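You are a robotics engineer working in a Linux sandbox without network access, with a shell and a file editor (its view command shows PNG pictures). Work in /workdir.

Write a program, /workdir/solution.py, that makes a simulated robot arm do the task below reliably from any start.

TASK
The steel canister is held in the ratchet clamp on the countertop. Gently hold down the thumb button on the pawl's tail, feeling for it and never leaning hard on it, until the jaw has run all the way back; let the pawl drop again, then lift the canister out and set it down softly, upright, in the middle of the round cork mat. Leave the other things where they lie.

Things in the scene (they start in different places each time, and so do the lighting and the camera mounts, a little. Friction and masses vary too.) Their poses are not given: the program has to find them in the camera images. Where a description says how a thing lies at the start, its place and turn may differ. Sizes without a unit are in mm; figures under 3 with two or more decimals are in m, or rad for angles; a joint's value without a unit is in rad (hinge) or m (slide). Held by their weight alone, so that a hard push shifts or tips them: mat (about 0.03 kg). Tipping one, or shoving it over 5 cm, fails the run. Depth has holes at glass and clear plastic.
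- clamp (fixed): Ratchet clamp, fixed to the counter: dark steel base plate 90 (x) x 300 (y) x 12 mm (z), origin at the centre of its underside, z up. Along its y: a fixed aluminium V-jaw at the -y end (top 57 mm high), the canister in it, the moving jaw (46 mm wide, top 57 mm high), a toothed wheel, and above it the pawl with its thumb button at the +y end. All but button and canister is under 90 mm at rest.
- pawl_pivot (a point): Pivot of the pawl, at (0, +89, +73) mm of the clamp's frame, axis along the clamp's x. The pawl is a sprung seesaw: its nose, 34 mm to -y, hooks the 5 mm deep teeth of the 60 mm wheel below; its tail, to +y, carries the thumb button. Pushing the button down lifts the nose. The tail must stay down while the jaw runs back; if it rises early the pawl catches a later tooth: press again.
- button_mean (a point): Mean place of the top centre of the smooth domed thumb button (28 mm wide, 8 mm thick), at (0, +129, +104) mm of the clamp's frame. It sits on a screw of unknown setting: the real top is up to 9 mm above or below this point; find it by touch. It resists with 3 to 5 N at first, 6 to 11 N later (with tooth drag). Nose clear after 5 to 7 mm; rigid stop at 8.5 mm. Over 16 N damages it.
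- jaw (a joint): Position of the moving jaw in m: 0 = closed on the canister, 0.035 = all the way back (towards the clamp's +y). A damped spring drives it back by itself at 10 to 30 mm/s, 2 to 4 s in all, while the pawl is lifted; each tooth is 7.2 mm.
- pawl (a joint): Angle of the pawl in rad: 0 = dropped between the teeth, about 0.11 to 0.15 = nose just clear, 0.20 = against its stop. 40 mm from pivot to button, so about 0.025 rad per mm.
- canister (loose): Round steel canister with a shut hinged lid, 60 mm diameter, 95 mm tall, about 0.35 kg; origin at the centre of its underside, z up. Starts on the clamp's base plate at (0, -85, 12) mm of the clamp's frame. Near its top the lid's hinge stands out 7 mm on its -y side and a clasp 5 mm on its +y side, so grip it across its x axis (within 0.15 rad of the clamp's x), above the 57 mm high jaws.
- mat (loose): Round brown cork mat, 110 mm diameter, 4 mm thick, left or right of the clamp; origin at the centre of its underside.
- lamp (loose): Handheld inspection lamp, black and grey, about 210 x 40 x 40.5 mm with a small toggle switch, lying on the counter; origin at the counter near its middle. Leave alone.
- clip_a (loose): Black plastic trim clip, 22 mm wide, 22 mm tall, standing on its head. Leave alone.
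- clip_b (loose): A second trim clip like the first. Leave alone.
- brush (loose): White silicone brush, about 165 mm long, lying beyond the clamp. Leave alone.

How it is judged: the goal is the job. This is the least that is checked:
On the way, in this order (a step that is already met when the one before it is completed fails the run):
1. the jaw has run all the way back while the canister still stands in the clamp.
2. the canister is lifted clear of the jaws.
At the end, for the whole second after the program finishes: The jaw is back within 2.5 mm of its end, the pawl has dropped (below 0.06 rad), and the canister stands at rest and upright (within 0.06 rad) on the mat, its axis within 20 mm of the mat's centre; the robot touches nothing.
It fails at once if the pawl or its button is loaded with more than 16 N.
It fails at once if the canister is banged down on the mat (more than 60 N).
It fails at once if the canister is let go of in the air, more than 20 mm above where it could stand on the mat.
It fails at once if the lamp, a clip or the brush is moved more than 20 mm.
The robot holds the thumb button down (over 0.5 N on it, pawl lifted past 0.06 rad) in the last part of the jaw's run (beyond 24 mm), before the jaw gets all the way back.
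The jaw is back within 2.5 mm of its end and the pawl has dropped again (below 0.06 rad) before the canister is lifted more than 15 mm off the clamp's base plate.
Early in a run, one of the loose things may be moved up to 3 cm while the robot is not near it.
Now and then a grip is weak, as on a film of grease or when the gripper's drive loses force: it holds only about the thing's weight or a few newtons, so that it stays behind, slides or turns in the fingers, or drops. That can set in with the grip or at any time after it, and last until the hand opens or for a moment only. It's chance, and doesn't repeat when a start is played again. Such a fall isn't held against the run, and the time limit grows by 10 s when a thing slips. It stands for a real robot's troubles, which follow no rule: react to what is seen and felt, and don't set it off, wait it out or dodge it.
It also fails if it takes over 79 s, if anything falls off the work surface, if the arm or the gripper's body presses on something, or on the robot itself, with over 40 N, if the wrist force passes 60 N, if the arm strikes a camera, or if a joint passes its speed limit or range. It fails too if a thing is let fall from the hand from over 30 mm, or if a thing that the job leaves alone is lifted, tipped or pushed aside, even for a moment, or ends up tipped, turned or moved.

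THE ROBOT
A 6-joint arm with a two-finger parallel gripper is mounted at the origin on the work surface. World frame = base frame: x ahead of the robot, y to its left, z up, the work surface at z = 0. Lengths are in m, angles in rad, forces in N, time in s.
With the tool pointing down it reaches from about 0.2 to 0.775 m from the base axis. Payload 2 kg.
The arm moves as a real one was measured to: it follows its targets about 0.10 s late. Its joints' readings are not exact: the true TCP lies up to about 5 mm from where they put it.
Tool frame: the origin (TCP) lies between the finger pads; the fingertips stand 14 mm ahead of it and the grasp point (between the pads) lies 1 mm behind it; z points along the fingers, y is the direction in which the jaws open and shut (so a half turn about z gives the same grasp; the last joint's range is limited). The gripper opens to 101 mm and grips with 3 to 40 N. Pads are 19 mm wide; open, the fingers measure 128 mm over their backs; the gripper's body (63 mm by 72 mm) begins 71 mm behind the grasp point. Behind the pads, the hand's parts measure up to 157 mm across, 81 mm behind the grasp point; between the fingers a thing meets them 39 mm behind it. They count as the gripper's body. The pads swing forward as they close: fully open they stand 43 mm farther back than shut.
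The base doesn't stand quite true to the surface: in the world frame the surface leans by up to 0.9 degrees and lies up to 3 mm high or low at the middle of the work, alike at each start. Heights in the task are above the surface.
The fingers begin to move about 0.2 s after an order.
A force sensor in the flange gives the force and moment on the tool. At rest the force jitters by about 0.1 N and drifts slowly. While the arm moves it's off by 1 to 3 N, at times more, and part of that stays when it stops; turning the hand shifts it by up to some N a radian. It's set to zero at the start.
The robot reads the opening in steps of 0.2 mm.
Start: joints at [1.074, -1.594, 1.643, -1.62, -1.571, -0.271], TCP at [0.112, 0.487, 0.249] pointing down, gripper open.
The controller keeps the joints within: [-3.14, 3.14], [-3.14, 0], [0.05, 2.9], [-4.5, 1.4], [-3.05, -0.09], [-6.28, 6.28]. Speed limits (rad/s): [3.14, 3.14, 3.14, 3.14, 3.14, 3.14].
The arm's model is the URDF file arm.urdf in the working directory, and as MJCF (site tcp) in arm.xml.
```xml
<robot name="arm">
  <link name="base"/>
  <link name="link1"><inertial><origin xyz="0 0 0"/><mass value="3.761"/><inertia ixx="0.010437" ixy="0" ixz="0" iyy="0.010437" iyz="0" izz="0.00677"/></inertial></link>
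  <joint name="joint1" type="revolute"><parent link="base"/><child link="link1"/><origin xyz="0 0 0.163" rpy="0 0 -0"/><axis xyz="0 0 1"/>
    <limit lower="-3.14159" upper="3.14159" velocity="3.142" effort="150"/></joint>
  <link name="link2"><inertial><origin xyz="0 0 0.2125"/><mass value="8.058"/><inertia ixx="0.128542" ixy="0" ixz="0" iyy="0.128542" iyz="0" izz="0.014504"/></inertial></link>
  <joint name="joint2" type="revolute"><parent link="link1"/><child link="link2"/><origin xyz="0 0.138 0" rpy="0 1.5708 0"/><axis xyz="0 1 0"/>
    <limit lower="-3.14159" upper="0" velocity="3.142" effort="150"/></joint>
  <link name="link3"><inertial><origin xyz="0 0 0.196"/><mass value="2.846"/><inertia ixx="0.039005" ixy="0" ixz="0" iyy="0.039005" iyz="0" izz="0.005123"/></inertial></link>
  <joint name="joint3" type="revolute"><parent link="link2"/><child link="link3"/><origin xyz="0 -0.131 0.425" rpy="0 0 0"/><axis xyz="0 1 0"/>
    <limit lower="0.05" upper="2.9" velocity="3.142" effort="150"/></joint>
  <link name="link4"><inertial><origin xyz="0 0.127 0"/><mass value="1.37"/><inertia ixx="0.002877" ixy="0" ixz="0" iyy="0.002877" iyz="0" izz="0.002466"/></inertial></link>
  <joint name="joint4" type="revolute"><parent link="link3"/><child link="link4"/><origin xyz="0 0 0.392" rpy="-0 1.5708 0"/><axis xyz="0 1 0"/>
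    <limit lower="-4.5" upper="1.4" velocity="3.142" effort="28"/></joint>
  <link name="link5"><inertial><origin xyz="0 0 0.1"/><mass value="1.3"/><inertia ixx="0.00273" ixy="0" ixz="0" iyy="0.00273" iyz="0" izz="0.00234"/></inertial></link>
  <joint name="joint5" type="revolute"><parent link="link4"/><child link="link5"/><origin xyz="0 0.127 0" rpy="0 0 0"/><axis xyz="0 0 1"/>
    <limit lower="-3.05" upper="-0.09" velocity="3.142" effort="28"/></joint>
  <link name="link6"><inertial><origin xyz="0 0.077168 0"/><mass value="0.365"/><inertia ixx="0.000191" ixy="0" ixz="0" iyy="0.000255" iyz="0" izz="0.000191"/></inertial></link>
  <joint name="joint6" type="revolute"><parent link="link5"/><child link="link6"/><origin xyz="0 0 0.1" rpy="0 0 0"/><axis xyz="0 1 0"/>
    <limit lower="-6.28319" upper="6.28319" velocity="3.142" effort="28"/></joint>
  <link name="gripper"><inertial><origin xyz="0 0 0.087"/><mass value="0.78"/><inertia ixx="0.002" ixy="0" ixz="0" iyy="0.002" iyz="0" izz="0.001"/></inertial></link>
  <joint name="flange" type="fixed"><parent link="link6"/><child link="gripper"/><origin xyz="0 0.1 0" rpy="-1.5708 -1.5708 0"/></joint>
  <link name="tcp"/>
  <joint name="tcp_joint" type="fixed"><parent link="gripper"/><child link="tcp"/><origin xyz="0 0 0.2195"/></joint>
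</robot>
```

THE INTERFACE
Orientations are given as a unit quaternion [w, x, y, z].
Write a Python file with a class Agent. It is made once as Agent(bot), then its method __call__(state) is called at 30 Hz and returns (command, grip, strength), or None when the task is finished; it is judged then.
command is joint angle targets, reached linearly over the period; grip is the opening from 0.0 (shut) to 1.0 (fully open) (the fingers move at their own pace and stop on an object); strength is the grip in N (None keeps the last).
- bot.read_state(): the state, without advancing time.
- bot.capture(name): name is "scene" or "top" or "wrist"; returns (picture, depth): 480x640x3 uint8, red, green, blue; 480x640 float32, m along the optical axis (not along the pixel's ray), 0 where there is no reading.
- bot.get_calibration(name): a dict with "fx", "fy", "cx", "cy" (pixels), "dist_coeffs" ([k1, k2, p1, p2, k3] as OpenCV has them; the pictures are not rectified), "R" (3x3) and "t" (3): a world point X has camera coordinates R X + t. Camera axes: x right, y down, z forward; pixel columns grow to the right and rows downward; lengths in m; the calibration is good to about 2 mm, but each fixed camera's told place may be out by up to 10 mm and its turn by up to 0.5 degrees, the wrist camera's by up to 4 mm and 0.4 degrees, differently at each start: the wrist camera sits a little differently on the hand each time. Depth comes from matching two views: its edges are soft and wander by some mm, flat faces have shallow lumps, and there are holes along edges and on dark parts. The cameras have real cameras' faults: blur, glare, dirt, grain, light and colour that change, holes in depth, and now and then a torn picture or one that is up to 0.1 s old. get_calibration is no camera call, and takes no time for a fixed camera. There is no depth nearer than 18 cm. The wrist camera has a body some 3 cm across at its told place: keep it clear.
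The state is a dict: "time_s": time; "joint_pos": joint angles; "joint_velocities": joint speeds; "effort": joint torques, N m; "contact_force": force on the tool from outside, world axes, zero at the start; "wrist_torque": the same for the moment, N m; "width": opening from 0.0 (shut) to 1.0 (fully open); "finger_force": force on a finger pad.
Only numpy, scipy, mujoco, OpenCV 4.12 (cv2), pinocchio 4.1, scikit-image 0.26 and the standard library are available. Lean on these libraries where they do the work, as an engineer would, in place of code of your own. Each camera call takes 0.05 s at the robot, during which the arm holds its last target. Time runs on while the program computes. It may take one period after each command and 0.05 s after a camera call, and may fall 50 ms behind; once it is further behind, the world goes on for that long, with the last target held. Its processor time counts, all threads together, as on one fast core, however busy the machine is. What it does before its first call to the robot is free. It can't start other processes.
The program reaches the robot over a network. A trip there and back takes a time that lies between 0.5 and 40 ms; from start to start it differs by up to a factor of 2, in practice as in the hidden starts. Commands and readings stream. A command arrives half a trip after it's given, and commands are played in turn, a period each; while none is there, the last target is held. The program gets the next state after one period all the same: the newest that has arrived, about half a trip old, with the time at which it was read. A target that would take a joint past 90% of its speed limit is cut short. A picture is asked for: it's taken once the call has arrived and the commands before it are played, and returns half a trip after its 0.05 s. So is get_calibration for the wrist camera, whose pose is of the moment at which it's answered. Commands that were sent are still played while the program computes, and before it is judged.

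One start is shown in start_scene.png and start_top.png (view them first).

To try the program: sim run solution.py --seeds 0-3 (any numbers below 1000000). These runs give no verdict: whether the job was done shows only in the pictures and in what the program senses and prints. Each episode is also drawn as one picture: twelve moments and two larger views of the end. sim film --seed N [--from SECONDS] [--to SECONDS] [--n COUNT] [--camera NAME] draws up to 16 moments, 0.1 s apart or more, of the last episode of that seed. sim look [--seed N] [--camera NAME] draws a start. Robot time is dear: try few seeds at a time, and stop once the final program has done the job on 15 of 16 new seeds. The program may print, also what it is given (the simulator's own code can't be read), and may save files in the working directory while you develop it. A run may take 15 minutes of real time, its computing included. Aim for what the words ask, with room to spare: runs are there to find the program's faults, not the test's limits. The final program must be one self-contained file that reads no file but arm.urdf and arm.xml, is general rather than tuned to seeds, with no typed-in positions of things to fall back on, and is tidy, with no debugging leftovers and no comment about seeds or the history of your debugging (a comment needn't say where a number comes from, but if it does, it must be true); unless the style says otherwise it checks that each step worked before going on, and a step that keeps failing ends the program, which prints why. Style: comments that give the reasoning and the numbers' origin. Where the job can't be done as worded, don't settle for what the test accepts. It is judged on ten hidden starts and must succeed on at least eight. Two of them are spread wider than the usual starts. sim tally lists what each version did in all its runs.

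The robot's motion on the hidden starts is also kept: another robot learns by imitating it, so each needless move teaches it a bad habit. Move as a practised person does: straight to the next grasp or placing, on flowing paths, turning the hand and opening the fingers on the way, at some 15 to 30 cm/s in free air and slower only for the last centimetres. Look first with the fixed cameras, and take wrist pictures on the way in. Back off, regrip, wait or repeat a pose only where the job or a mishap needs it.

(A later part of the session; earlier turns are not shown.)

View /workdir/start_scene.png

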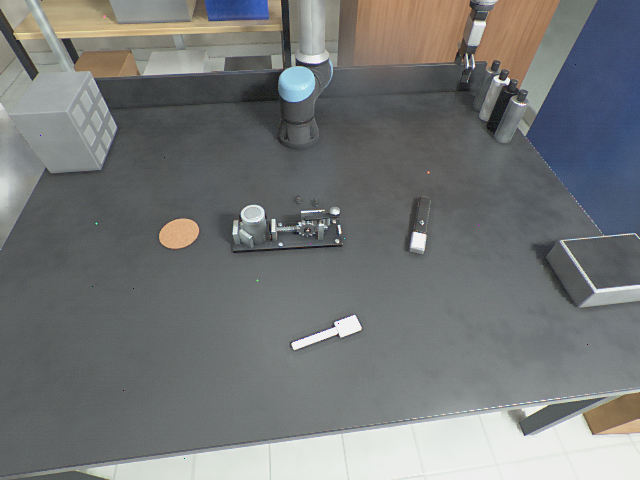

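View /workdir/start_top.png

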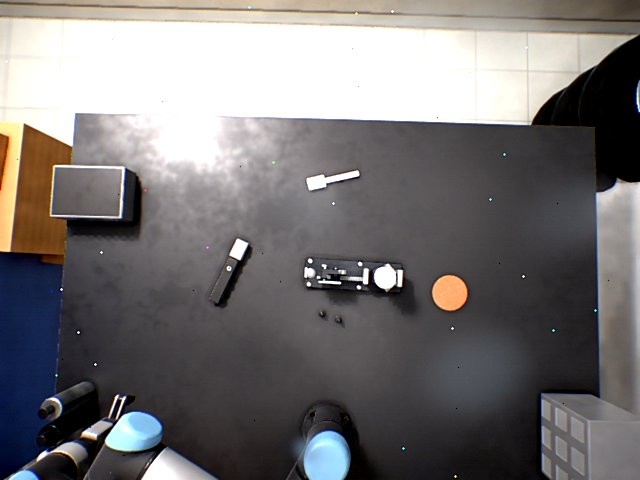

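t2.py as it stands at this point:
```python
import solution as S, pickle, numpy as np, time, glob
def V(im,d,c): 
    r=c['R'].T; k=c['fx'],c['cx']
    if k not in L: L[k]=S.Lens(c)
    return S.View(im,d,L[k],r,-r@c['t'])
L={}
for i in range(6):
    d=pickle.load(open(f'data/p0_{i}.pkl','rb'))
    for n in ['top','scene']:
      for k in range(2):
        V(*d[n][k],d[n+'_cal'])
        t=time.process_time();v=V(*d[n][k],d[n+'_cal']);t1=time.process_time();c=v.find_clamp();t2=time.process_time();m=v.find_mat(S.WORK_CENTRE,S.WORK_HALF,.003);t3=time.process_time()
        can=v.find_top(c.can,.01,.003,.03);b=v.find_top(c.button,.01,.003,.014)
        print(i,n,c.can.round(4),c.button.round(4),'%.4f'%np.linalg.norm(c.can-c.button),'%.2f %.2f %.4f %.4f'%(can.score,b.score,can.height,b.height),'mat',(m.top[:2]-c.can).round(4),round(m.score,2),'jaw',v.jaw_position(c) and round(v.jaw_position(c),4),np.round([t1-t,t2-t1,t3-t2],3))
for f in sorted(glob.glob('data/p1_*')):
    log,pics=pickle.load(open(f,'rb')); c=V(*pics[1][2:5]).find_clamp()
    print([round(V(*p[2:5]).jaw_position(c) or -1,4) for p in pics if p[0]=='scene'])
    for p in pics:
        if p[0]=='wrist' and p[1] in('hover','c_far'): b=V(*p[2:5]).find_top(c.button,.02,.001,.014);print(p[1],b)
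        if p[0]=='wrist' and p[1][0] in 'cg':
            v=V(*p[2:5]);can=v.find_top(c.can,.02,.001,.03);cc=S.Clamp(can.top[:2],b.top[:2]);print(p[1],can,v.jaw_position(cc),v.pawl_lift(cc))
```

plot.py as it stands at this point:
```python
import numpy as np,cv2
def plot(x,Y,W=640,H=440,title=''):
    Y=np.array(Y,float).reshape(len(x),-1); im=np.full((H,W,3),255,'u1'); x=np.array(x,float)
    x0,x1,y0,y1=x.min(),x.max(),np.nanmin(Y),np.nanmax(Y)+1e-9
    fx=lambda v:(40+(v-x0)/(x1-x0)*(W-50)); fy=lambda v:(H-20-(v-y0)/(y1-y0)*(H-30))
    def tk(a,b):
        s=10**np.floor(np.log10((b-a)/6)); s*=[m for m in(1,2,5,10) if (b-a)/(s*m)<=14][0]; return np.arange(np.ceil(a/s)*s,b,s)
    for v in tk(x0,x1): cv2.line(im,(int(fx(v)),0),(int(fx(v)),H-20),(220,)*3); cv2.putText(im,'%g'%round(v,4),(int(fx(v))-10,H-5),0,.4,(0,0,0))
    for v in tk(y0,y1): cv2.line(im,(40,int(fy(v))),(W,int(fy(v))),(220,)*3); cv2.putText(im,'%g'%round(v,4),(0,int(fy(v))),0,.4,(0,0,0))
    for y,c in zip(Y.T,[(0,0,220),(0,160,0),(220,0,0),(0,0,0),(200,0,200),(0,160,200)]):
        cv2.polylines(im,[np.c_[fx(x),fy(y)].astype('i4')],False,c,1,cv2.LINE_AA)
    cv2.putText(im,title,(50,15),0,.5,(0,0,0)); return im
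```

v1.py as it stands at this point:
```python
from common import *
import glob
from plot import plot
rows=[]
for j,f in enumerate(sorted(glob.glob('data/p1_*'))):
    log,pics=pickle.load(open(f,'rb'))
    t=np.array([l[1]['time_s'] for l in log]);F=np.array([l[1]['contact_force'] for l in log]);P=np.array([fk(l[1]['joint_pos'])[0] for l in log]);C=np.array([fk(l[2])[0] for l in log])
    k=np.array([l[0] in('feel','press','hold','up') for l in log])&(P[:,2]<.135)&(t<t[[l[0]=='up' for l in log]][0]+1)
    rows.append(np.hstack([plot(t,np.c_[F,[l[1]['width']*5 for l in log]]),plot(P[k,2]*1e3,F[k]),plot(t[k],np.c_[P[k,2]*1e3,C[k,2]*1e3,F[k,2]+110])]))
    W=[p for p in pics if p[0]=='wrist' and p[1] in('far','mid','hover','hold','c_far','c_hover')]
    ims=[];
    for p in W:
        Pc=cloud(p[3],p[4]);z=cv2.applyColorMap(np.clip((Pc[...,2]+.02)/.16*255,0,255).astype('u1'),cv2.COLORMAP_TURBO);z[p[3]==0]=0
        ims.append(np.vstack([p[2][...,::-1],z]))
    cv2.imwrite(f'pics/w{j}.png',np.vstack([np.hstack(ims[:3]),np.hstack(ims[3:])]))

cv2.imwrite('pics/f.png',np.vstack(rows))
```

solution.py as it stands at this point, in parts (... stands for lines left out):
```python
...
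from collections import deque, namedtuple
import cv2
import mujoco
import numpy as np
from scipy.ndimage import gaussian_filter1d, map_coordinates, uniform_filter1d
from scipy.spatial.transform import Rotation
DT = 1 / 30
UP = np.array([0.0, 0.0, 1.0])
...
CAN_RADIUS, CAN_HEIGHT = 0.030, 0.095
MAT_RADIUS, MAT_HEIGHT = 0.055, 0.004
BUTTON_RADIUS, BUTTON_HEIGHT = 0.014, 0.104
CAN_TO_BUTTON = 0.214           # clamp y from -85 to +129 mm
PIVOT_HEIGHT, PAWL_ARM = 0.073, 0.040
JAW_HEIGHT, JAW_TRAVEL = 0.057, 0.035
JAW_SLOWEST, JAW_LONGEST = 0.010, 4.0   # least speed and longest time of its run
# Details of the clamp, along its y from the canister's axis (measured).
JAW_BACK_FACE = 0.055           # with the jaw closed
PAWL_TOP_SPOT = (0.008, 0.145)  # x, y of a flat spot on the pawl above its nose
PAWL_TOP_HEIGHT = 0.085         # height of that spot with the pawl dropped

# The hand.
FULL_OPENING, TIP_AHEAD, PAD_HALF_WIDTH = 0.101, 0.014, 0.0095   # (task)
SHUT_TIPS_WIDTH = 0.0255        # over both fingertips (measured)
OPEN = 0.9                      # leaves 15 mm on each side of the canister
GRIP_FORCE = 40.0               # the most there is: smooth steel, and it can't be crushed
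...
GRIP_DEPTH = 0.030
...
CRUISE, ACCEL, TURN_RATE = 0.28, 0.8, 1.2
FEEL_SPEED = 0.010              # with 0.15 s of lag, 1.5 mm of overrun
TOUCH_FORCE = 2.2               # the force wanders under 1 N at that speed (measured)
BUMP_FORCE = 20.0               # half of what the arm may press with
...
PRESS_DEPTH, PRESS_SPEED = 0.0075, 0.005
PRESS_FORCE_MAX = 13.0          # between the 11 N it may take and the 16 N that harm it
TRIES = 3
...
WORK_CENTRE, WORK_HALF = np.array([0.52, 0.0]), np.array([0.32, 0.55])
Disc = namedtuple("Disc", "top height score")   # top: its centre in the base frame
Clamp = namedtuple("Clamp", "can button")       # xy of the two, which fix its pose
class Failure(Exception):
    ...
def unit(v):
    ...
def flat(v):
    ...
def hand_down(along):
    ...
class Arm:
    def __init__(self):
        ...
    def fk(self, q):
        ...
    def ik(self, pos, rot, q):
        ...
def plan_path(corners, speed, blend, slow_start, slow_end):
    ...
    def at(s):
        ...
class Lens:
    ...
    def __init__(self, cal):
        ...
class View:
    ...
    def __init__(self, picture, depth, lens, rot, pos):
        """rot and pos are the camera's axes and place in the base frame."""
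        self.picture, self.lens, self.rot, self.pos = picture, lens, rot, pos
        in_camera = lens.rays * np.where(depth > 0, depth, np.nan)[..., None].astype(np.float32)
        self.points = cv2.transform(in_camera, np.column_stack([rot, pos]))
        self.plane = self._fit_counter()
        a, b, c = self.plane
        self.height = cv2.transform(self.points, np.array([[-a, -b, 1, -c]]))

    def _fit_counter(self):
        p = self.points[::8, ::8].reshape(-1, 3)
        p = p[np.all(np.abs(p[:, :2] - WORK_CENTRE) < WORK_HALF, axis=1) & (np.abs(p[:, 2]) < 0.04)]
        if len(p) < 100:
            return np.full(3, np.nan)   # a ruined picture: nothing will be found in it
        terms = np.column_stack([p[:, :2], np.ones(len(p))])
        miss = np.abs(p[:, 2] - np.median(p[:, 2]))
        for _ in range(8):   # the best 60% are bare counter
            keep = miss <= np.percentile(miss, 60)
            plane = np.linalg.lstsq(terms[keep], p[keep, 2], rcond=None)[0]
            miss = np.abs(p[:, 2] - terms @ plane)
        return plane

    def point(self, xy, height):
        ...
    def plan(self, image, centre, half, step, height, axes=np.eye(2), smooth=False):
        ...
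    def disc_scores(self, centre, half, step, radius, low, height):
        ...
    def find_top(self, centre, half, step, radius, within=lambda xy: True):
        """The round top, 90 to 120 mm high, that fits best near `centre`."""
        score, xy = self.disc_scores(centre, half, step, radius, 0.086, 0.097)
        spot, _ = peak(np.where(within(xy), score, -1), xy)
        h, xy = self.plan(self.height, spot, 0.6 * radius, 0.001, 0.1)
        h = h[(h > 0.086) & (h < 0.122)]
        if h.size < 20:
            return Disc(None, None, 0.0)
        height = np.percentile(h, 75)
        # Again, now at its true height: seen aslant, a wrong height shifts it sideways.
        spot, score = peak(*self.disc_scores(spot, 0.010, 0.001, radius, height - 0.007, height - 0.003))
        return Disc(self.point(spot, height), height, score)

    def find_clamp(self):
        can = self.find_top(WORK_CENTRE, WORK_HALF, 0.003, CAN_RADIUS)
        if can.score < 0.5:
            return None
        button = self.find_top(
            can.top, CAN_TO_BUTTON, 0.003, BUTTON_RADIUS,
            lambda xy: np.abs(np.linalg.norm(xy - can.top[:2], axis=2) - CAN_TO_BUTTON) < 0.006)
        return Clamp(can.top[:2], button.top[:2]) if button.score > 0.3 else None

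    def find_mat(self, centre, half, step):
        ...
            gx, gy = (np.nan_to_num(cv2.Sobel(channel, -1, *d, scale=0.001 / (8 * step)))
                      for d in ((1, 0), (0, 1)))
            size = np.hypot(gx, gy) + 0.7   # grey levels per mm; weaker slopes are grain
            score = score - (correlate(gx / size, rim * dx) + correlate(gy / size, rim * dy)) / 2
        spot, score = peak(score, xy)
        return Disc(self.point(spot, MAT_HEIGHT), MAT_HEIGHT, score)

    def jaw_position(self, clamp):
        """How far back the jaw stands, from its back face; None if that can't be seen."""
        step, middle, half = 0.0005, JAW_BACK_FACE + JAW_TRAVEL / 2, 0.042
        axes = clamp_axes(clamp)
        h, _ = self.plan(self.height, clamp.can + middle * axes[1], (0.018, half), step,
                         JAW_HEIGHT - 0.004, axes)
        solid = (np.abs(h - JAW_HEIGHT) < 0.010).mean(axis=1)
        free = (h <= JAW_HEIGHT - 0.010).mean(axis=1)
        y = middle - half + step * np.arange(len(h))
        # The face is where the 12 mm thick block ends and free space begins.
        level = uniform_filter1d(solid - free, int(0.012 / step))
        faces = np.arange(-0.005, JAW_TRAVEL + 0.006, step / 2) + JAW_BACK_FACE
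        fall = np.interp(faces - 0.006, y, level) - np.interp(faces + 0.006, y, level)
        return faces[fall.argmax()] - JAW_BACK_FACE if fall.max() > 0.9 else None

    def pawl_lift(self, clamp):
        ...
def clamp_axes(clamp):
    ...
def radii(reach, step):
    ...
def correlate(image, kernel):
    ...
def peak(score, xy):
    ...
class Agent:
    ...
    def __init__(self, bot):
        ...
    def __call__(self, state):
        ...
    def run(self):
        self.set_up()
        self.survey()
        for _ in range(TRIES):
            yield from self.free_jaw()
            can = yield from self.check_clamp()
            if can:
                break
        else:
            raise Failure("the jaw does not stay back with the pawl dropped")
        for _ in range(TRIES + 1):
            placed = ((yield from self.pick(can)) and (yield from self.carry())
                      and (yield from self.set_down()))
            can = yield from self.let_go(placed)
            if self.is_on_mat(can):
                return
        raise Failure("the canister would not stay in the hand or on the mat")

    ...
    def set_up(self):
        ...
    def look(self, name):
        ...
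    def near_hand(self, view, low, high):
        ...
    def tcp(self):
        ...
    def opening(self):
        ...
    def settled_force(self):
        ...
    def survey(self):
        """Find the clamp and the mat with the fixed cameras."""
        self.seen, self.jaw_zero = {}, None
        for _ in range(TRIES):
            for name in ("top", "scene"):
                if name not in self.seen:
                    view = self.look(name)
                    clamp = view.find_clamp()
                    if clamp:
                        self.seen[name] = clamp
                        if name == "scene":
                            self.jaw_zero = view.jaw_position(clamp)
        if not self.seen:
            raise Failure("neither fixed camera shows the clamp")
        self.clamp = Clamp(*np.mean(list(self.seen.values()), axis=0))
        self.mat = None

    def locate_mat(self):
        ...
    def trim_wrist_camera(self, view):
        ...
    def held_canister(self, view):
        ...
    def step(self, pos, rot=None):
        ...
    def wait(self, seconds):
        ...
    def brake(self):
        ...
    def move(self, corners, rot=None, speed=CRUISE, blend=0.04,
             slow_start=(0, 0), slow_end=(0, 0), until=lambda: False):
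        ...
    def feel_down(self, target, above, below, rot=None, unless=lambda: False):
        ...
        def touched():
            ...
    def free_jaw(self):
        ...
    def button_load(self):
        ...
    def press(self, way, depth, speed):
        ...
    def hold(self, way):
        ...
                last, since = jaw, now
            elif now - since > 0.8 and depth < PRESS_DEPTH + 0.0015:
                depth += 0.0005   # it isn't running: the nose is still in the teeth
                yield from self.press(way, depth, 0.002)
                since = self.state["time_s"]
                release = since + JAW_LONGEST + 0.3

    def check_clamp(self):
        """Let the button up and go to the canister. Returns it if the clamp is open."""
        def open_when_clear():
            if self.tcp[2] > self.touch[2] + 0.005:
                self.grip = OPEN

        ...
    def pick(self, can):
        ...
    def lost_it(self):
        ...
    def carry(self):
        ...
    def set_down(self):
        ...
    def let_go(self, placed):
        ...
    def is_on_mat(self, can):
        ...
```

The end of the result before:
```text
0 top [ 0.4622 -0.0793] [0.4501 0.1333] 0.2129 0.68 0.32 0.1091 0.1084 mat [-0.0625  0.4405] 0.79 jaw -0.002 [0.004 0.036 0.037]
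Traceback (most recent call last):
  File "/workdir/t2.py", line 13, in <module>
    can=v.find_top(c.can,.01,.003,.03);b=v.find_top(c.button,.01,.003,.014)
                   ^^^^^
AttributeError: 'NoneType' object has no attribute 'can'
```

```bash
cd /workdir; sed -i 's/return Clamp(can.top\[:2\], button.top\[:2\]) if button.score > 0.3 else None/return Clamp(can.top[:2], button.top[:2]) if button.score > 0.1 else None/; s/        if can.score < 0.5:/        if can.score < 0.4:/' solution.py; python3 t2.py
```

```text
0 top [ 0.4622 -0.0793] [0.4501 0.1333] 0.2129 0.68 0.32 0.1091 0.1084 mat [-0.0625  0.4405] 0.79 jaw -0.002 [0.004 0.034 0.038]
0 top [ 0.4621 -0.0793] [0.4544 0.1322] 0.2117 0.67 0.28 0.1093 0.1108 mat [-0.0628  0.4401] 0.92 jaw 0.001 [0.004 0.035 0.035]
0 scene [ 0.4666 -0.0732] [0.452  0.1393] 0.2129 0.97 0.39 0.1095 0.1093 mat [-0.0672  0.439 ] 0.92 jaw -0.001 [0.004 0.031 0.033]
0 scene [ 0.4663 -0.0736] [0.4536 0.141 ] 0.2150 0.96 0.40 0.1093 0.1083 mat [-0.0669  0.4394] 0.93 jaw 0.0005 [0.003 0.029 0.033]
Traceback (most recent call last):
  File "/workdir/t2.py", line 13, in <module>
    can=v.find_top(c.can,.01,.003,.03);b=v.find_top(c.button,.01,.003,.014)
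                   ^^^^^
AttributeError: 'NoneType' object has no attribute 'can'
```

```bash
cd /workdir; cat > t3.py <<'E'
import solution as S, pickle, numpy as np, cv2
L={}
def V(im,d,c): 
    r=c['R'].T; k=c['fx'],c['cx']
    if k not in L: L[k]=S.Lens(c)
    return S.View(im,d,L[k],r,-r@c['t'])
rows=[]
for i in range(6):
    d=pickle.load(open(f'data/p0_{i}.pkl','rb')); row=[]
    for n in ['top','scene']:
        v=V(*d[n][0],d[n+'_cal'])
        sc,xy=v.disc_scores(S.WORK_CENTRE,S.WORK_HALF,.003,.03,.086,.097);c,s=S.peak(sc,xy); s2=sc[np.linalg.norm(xy-c,axis=2)>.05].max()
        sc,xy=v.disc_scores(c,.214,.003,.014,.086,.097);sc=np.where(abs(np.linalg.norm(xy-c,axis=2)-.214)<.006,sc,-1);b,sb=S.peak(sc,xy)
        print(i,n,c.round(4),b.round(4),'%.4f'%np.linalg.norm(b-c),round(s,2),round(s2,2),round(sb,2),round(sc[np.linalg.norm(xy-b,axis=2)>.04].max(),2),np.nanstd(v.height[200:220,200:220]))
        h,_=v.plan(v.height,(b+c)/2,(.17,.06),.0005,.097,S.clamp_axes(S.Clamp(c,b))[::-1])
        z=cv2.applyColorMap(np.clip(np.nan_to_num(h-.06)/.06*255,0,255).astype('u1'),cv2.COLORMAP_TURBO);z[np.isnan(h)]=255;row.append(z)
    rows.append(np.hstack(row))
cv2.imwrite('pics/a.png',np.vstack(rows))
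E
python3 t3.py
```

View /workdir/pics/a.png

```text
0 top [ 0.4622 -0.0811] [0.4502 0.1323] 0.2137 0.94 -0.23 0.74 -0.55 0.0037956128
0 scene [ 0.4565 -0.0734] [0.4462 0.1415] 0.2152 0.64 -0.28 0.68 -0.9 0.0017359959
1 top [0.6472 0.0042] [0.5812 0.2073] 0.2135 0.94 -0.28 0.64 -0.95 0.0035669983
1 scene [ 0.6571 -0.0087] [0.5912 0.1943] 0.2135 0.75 -0.09 0.76 -0.95 0.0015416975
2 top [ 0.6091 -0.0616] [0.669  0.1435] 0.2137 0.93 -0.28 0.57 -0.95 0.0035289372
2 scene [ 0.5973 -0.0541] [0.6603 0.1499] 0.2135 0.74 -0.21 0.86 -0.95 0.0015496679
3 top [ 0.601 -0.09 ] [0.6719 0.111 ] 0.2132 0.94 -0.0 0.85 -0.58 0.0032743334
3 scene [ 0.5905 -0.092 ] [0.6627 0.1081] 0.2127 0.72 -0.26 0.89 -0.95 0.0016173875
4 top [ 0.5836 -0.1316] [0.647  0.0754] 0.2165 0.93 -0.28 0.9 -0.96 0.0034949942
4 scene [ 0.5848 -0.132 ] [0.6444 0.0729] 0.2134 0.76 -0.17 0.87 -0.96 0.0018013574
5 top [ 0.5534 -0.1236] [0.5924 0.0864] 0.2136 0.94 -0.28 0.65 -0.95 0.0035579472
5 scene [ 0.5584 -0.128 ] [0.5946 0.0808] 0.2118 0.72 -0.28 0.75 -0.9 0.0014808873
```

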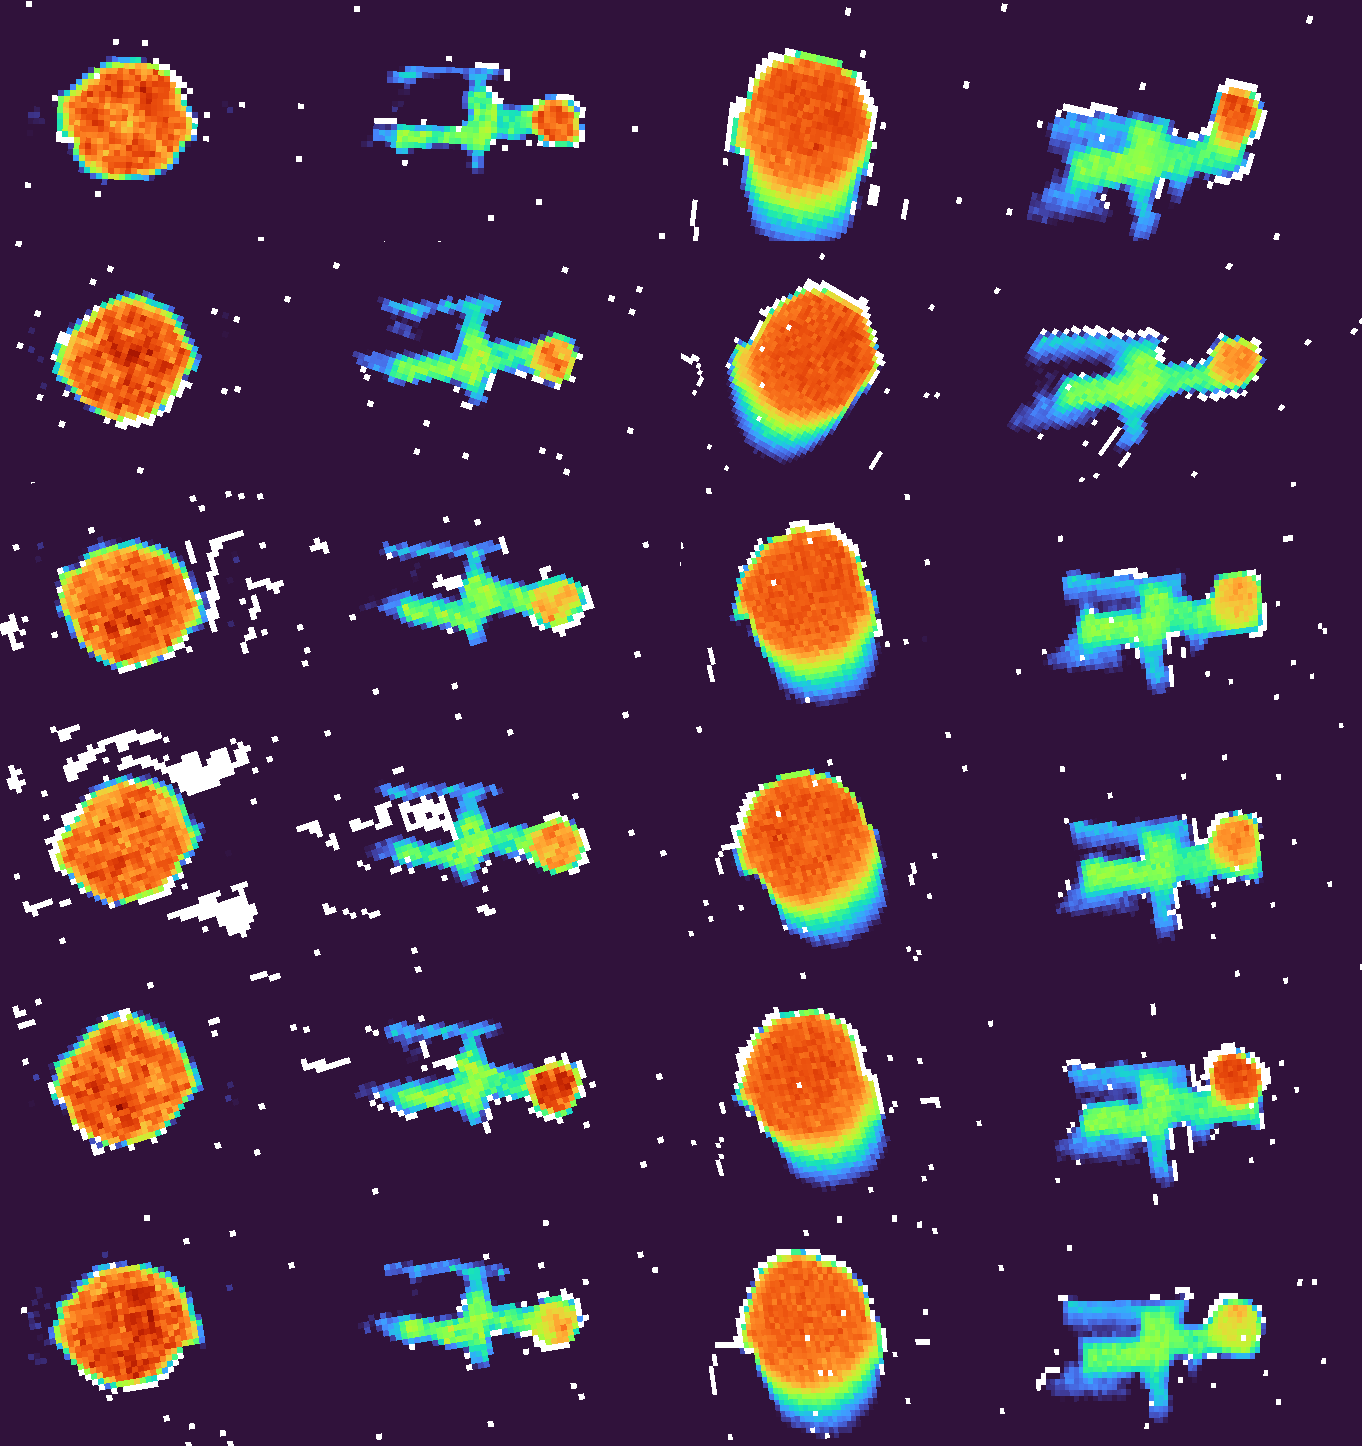

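```bash
cd /workdir; python3 - <<'E'
s=open('solution.py').read()
s=s.replace("self.plane = self._fit_counter()","self.plane, self.noise = self._fit_counter()")
s=s.replace("return np.full(3, np.nan)   # a ruined picture: nothing will be found in it","return np.zeros(3), np.inf   # a ruined picture: no top will be found in it")
s=s.replace("        return plane\n","        return plane, np.percentile(miss, 68)\n")
s=s.replace("        if h.size < 20:","        if h.size < 20 or self.noise > 0.01:")
s=s.replace("height = np.percentile(h, 75)","height = np.percentile(h, 60)")
s=s.replace("""        spot, score = peak(*self.disc_scores(spot, 0.010, 0.001, radius, height - 0.007, height - 0.003))
""","""        low = max(0.086, height - 0.005 - 2.5 * self.noise)
        spot, score = peak(*self.disc_scores(spot, 0.010, 0.001, radius, low, (low + height) / 2))
""")
s=s.replace("button.score > 0.1 else","button.score > 0.3 else").replace("if can.score < 0.4:","if can.score < 0.5:")
open('solution.py','w').write(s)
E
python3 t2.py
```

```text
0 top [ 0.4624 -0.08  ] [0.4501 0.1334] 0.2138 0.93 0.60 0.1080 0.1072 mat [-0.0627  0.4412] 0.79 jaw -0.001 [0.003 0.03  0.032]
0 top [ 0.4626 -0.0805] [0.4536 0.1336] 0.2142 0.93 0.60 0.1079 0.1100 mat [-0.0632  0.4412] 0.92 jaw 0.002 [0.003 0.029 0.032]
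0 scene [ 0.4655 -0.0734] [0.4497 0.1393] 0.2132 0.95 0.57 0.1090 0.1079 mat [-0.0661  0.4392] 0.92 jaw -0.001 [0.003 0.028 0.03 ]
0 scene [ 0.4653 -0.0738] [0.4522 0.1416] 0.2158 0.95 0.59 0.1089 0.1074 mat [-0.0659  0.4396] 0.93 jaw 0.0005 [0.003 0.029 0.034]
1 top [0.6454 0.004 ] [0.581  0.2067] 0.2127 0.96 0.51 0.1093 0.1024 mat [-0.1523 -0.2839] 0.49 jaw 0.001 [0.006 0.03  0.033]
1 top [0.6467 0.0037] [0.5816 0.2057] 0.2122 0.94 0.45 0.1081 0.1019 mat [-0.1545 -0.2824] 0.46 jaw 0.001 [0.003 0.029 0.033]
1 scene [ 0.6591 -0.0087] [0.5932 0.1934] 0.2126 0.94 0.58 0.1090 0.1036 mat [-0.154  -0.2777] 0.93 jaw 0.0 [0.003 0.029 0.033]
1 scene [ 0.6594 -0.0086] [0.592  0.1927] 0.2123 0.94 0.75 0.1084 0.1024 mat [-0.1543 -0.2779] 0.92 jaw 0.001 [0.004 0.033 0.038]
2 top [ 0.6103 -0.0604] [0.6704 0.144 ] 0.2130 0.94 0.60 0.1088 0.0996 mat [-0.0521  0.4408] 0.51 jaw 0.001 [0.003 0.03  0.033]
2 top [ 0.6109 -0.0601] [0.6712 0.1465] 0.2152 0.94 0.61 0.1086 0.0993 mat [-0.0533  0.4419] 0.53 jaw 0.0015 [0.004 0.033 0.035]
2 scene [ 0.5984 -0.0541] [0.659  0.1508] 0.2137 0.95 0.84 0.1084 0.0999 mat [-0.0496  0.4378] 0.9 jaw 0.0025 [0.004 0.033 0.033]
2 scene [ 0.5984 -0.0544] [0.6578 0.1505] 0.2133 0.95 0.87 0.1088 0.1008 mat [-0.0498  0.4384] 0.91 jaw 0.001 [0.003 0.031 0.034]
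3 top [ 0.599  -0.0899] [0.6734 0.1118] 0.2150 0.92 0.78 0.1073 0.1028 mat [-0.0308  0.3991] 0.91 jaw 0.0025 [0.004 0.036 0.036]
3 top [ 0.6003 -0.0897] [0.6724 0.112 ] 0.2142 0.91 0.73 0.1088 0.1050 mat [-0.032   0.3987] 0.92 jaw 0.004 [0.003 0.032 0.036]
3 scene [ 0.5928 -0.092 ] [0.6633 0.108 ] 0.2121 0.95 0.71 0.1081 0.1037 mat [-0.0351  0.3994] 0.9 jaw 0.001 [0.004 0.033 0.039]
3 scene [ 0.5929 -0.0915] [0.6642 0.1082] 0.2120 0.97 0.77 0.1083 0.1039 mat [-0.0355  0.399 ] 0.9 jaw 0.0015 [0.004 0.034 0.036]
4 top [ 0.5824 -0.1307] [0.647  0.0724] 0.2132 0.95 0.64 0.1079 0.1116 mat [-0.0928 -0.2292] 0.94 jaw 0.002 [0.004 0.033 0.036]
4 top [ 0.5834 -0.1317] [0.6474 0.0738] 0.2152 0.97 0.73 0.1087 0.1108 mat [-0.0938 -0.2284] 0.94 jaw 0.003 [0.003 0.029 0.032]
4 scene [ 0.5876 -0.1319] [0.6473 0.0729] 0.2133 0.94 0.80 0.1086 0.1095 mat [-0.0932 -0.2297] 0.91 jaw 0.0015 [0.004 0.032 0.035]
4 scene [ 0.5874 -0.1316] [0.6471 0.0734] 0.2135 0.96 0.76 0.1085 0.1100 mat [-0.093 -0.23 ] 0.91 jaw 0.001 [0.003 0.03  0.036]
5 top [ 0.5524 -0.1234] [0.5917 0.0864] 0.2135 0.92 0.75 0.1103 0.0984 mat [-0.0993  0.4154] 0.59 jaw 0.0025 [0.004 0.032 0.034]
5 top [ 0.5526 -0.1235] [0.5889 0.0842] 0.2108 0.95 0.48 0.1105 0.0963 mat [-0.0994  0.4149] 0.65 jaw 0.003 [0.004 0.032 0.035]
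5 scene [ 0.5623 -0.1277] [0.5917 0.0825] 0.2122 0.94 0.84 0.1076 0.0959 mat [-0.1069  0.4098] 0.92 jaw 0.0015 [0.003 0.031 0.034]
5 scene [ 0.5621 -0.1283] [0.5926 0.0822] 0.2127 0.95 0.81 0.1079 0.0959 mat [-0.1065  0.4103] 0.92 jaw 0.002 [0.004 0.03  0.032]
[np.float64(0.0005), np.float64(0.001), np.float64(0.036), np.float64(0.0365), np.float64(0.0365), np.float64(0.0365), np.float64(0.036), np.float64(0.036), np.float64(0.037), np.float64(0.036), np.float64(0.036), np.float64(0.0365), np.float64(0.036)]
hover Disc(top=array([0.66518401, 0.10921718, 0.10194894]), height=np.float32(0.104141004), score=0.7497020570692673)
c_far Disc(top=array([0.66521618, 0.1066745 , 0.10183806]), height=np.float32(0.10452629), score=0.9274885680518837)
c_far Disc(top=array([ 0.59288617, -0.08845149,  0.10403457]), height=np.float32(0.10830564), score=0.7664107394505083) 0.032500000000000036 0.0031605735
c_hover Disc(top=array([ 0.59281078, -0.09376816,  0.1040972 ]), height=np.float32(0.10873099), score=0.9467982199602899) 0.03600000000000004 None
g0.8 Disc(top=array([ 0.59218767, -0.09373815,  0.10408332]), height=np.float32(0.1088383), score=0.9294465530686814) 0.03600000000000004 None
g0.6 Disc(top=array([ 0.59206971, -0.09471482,  0.10400417]), height=np.float32(0.108807705), score=0.8625421685559445) 0.03700000000000004 None
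g0.4 Disc(top=array([ 0.59288935, -0.09379276,  0.10400001]), height=np.float32(0.10881392), score=0.9257921568800533) 0.03550000000000004 None
[np.float64(0.0005), np.float64(0.0005), np.float64(0.0365), np.float64(0.036), np.float64(0.036), np.float64(0.036), np.float64(0.0355), np.float64(0.035), np.float64(0.0365), np.float64(0.037), np.float64(0.0355), np.float64(0.036), np.float64(0.0365)]
hover Disc(top=array([0.58059283, 0.19178988, 0.10188548]), height=np.float32(0.10382426), score=0.5332331601685965)
c_far Disc(top=array([0.5831944 , 0.18976045, 0.10254505]), height=np.float32(0.10457257), score=0.9386806661822896)
c_far Disc(top=array([ 0.64398714, -0.00932005,  0.10400568]), height=np.float32(0.10805457), score=0.668094185789815) 0.032500000000000036 0.003007777
c_hover Disc(top=array([ 0.64732092, -0.01429326,  0.10445381]), height=np.float32(0.10865564), score=0.9432567123149584) 0.03650000000000004 None
g0.8 Disc(top=array([ 0.64730218, -0.0143163 ,  0.10439273]), height=np.float32(0.10870551), score=0.9312317405662309) 0.03600000000000004 None
g0.6 Disc(top=array([ 0.64725858, -0.01435014,  0.10434932]), height=np.float32(0.10872376), score=0.9617783671574134) 0.03650000000000004 None
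g0.4 Disc(top=array([ 0.6472844 , -0.01434516,  0.10440687]), height=np.float32(0.1087063), score=0.9527228133574639) 0.03650000000000004 None
```

```bash
cd /workdir; sed -i 's/^JAW_BACK_FACE = 0.055/JAW_BACK_FACE = 0.056/; s/^PAWL_TOP_HEIGHT = 0.085/PAWL_TOP_HEIGHT = 0.088/' solution.py
cat > devtail.py <<'E'

import pickle
_A=Agent
def _wrapv(name):
    f=getattr(View,name)
    def g(self,*a,**k):
        r=f(self,*a,**k)
        if _cur: _cur[0].note(name,self.cam,r)
        return r
    setattr(View,name,g)
_cur=[]
for _n in ('find_top','find_mat','jaw_position','pawl_lift'): _wrapv(_n)
def _fmt(r):
    if isinstance(r,Disc): return 'None' if r.top is None else '%s h%.1f s%.2f'%(np.round(r.top*1e3,1),r.height*1e3,r.score)
    if isinstance(r,tuple): return ' '.join(_fmt(x) for x in r)
    if r is None or isinstance(r,(bool,str)): return str(r)
    return str(np.round(np.array(r,float)*1e3,1))
class Agent(_A):
    def __init__(s,bot):
        super().__init__(bot); s.log=[]; s.pics=[]; s.tag=''; s.notes=[]; _cur[:]=[s]
    def note(s,n,cam,r): s.notes.append('%.2f %s %s %s'%(s.state['time_s'],n,cam,_fmt(r)))
    def look(s,name):
        v=super().look(name); v.cam=name
        if s.tag!='hold': s.pics.append((s.state['time_s'],name,s.tag,v.picture,v.height.astype('f2'),v.points.astype('f4') if name=='wrist' else None,getattr(s,'eye_pose',None)))
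        return v
    def held_canister(s,v): r=super().held_canister(v); s.note('held','',r); return r
    def trim_wrist_camera(s,v): r=super().trim_wrist_camera(v); s.note('trim','',r); return r
    def __call__(s,st):
        r=super().__call__(st); s.log.append((s.tag,st,s.pos.copy(),s.grip,s.tcp))
        if r is None:
            k=int(abs(s.log[0][1]['effort'][1])*1e5)%100000; pickle.dump((s.log,s.pics,s.notes),open('data/r_%05d.pkl'%k,'wb')); print('log %05d'%k)
        return r
def _wrapg(name):
    f=getattr(Agent,name)
    def g(s,*a,**k):
        old=s.tag; s.tag=name; s.note('>'+name,'',s.tcp); r=yield from f(s,*a,**k); s.note('<'+name,'',(r,s.tcp)); s.tag=old; return r
    setattr(Agent,name,g)
for _n in ('free_jaw','feel_down','press','hold','check_clamp','pick','carry','set_down','let_go'): _wrapg(_n)
E
cat > show.py <<'E'
import sys,pickle,numpy as np,cv2
from plot import plot
rows=[]
for k in sys.argv[1:]:
    log,pics,notes=pickle.load(open(f'data/r_{k}.pkl','rb'))
    print('==',k); j=[]
    for n in notes:
        if 'jaw_position scene' in n: j.append(n.split()[-1]); continue
        if j: print('   jaw',' '.join(j)); j=[]
        print(n)
    t=np.array([l[1]['time_s'] for l in log]);F=np.array([l[1]['contact_force'] for l in log]);P=np.array([l[4] for l in log])
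    v=np.r_[0,np.linalg.norm(np.diff(P,axis=0),axis=1)/np.maximum(np.diff(t),1e-3)]
    rows.append(np.hstack([plot(t,np.c_[F,[l[1]['width']*10 for l in log],[l[1]['finger_force']/4 for l in log]],960,400,k),plot(t,np.c_[v,P[:,2]],960,400)]))
    W=[np.vstack([p[3][...,::-1],cv2.applyColorMap(np.clip(np.nan_to_num(p[4].astype('f4'),nan=-1)/.13*235+20,0,255).astype('u1'),cv2.COLORMAP_TURBO)]) for p in pics if p[1]=='wrist']
    cv2.imwrite(f'pics/w_{k}.png',cv2.resize(np.hstack(W),None,fx=3/max(4,len(W)),fy=3/max(4,len(W))))
cv2.imwrite('pics/f.png',np.vstack(rows))
E
cat solution.py devtail.py > dev.py; sim run dev.py --seeds 2,4 || sim run dev.py --seeds 2-3
```

```text
seed 2: ran (16.79 s, 0.07 s of it while the program computed)
  peaks (forces smoothed over 0.04 s; joint_speed as a share of its limit): {'wrist_N': 10.04, 'joint_speed': 0.19}
  printed:
    log 85209
seed 4: ran (15.57 s, 0.12 s of it while the program computed)
  peaks (forces smoothed over 0.04 s; joint_speed as a share of its limit): {'wrist_N': 13.12, 'joint_speed': 0.2}
  printed:
    log 87775
seed 2 drawn, picture: /workdir/pics/film_10_2.png
seed 4 drawn, picture: /workdir/pics/film_10_4.png
2 run
```

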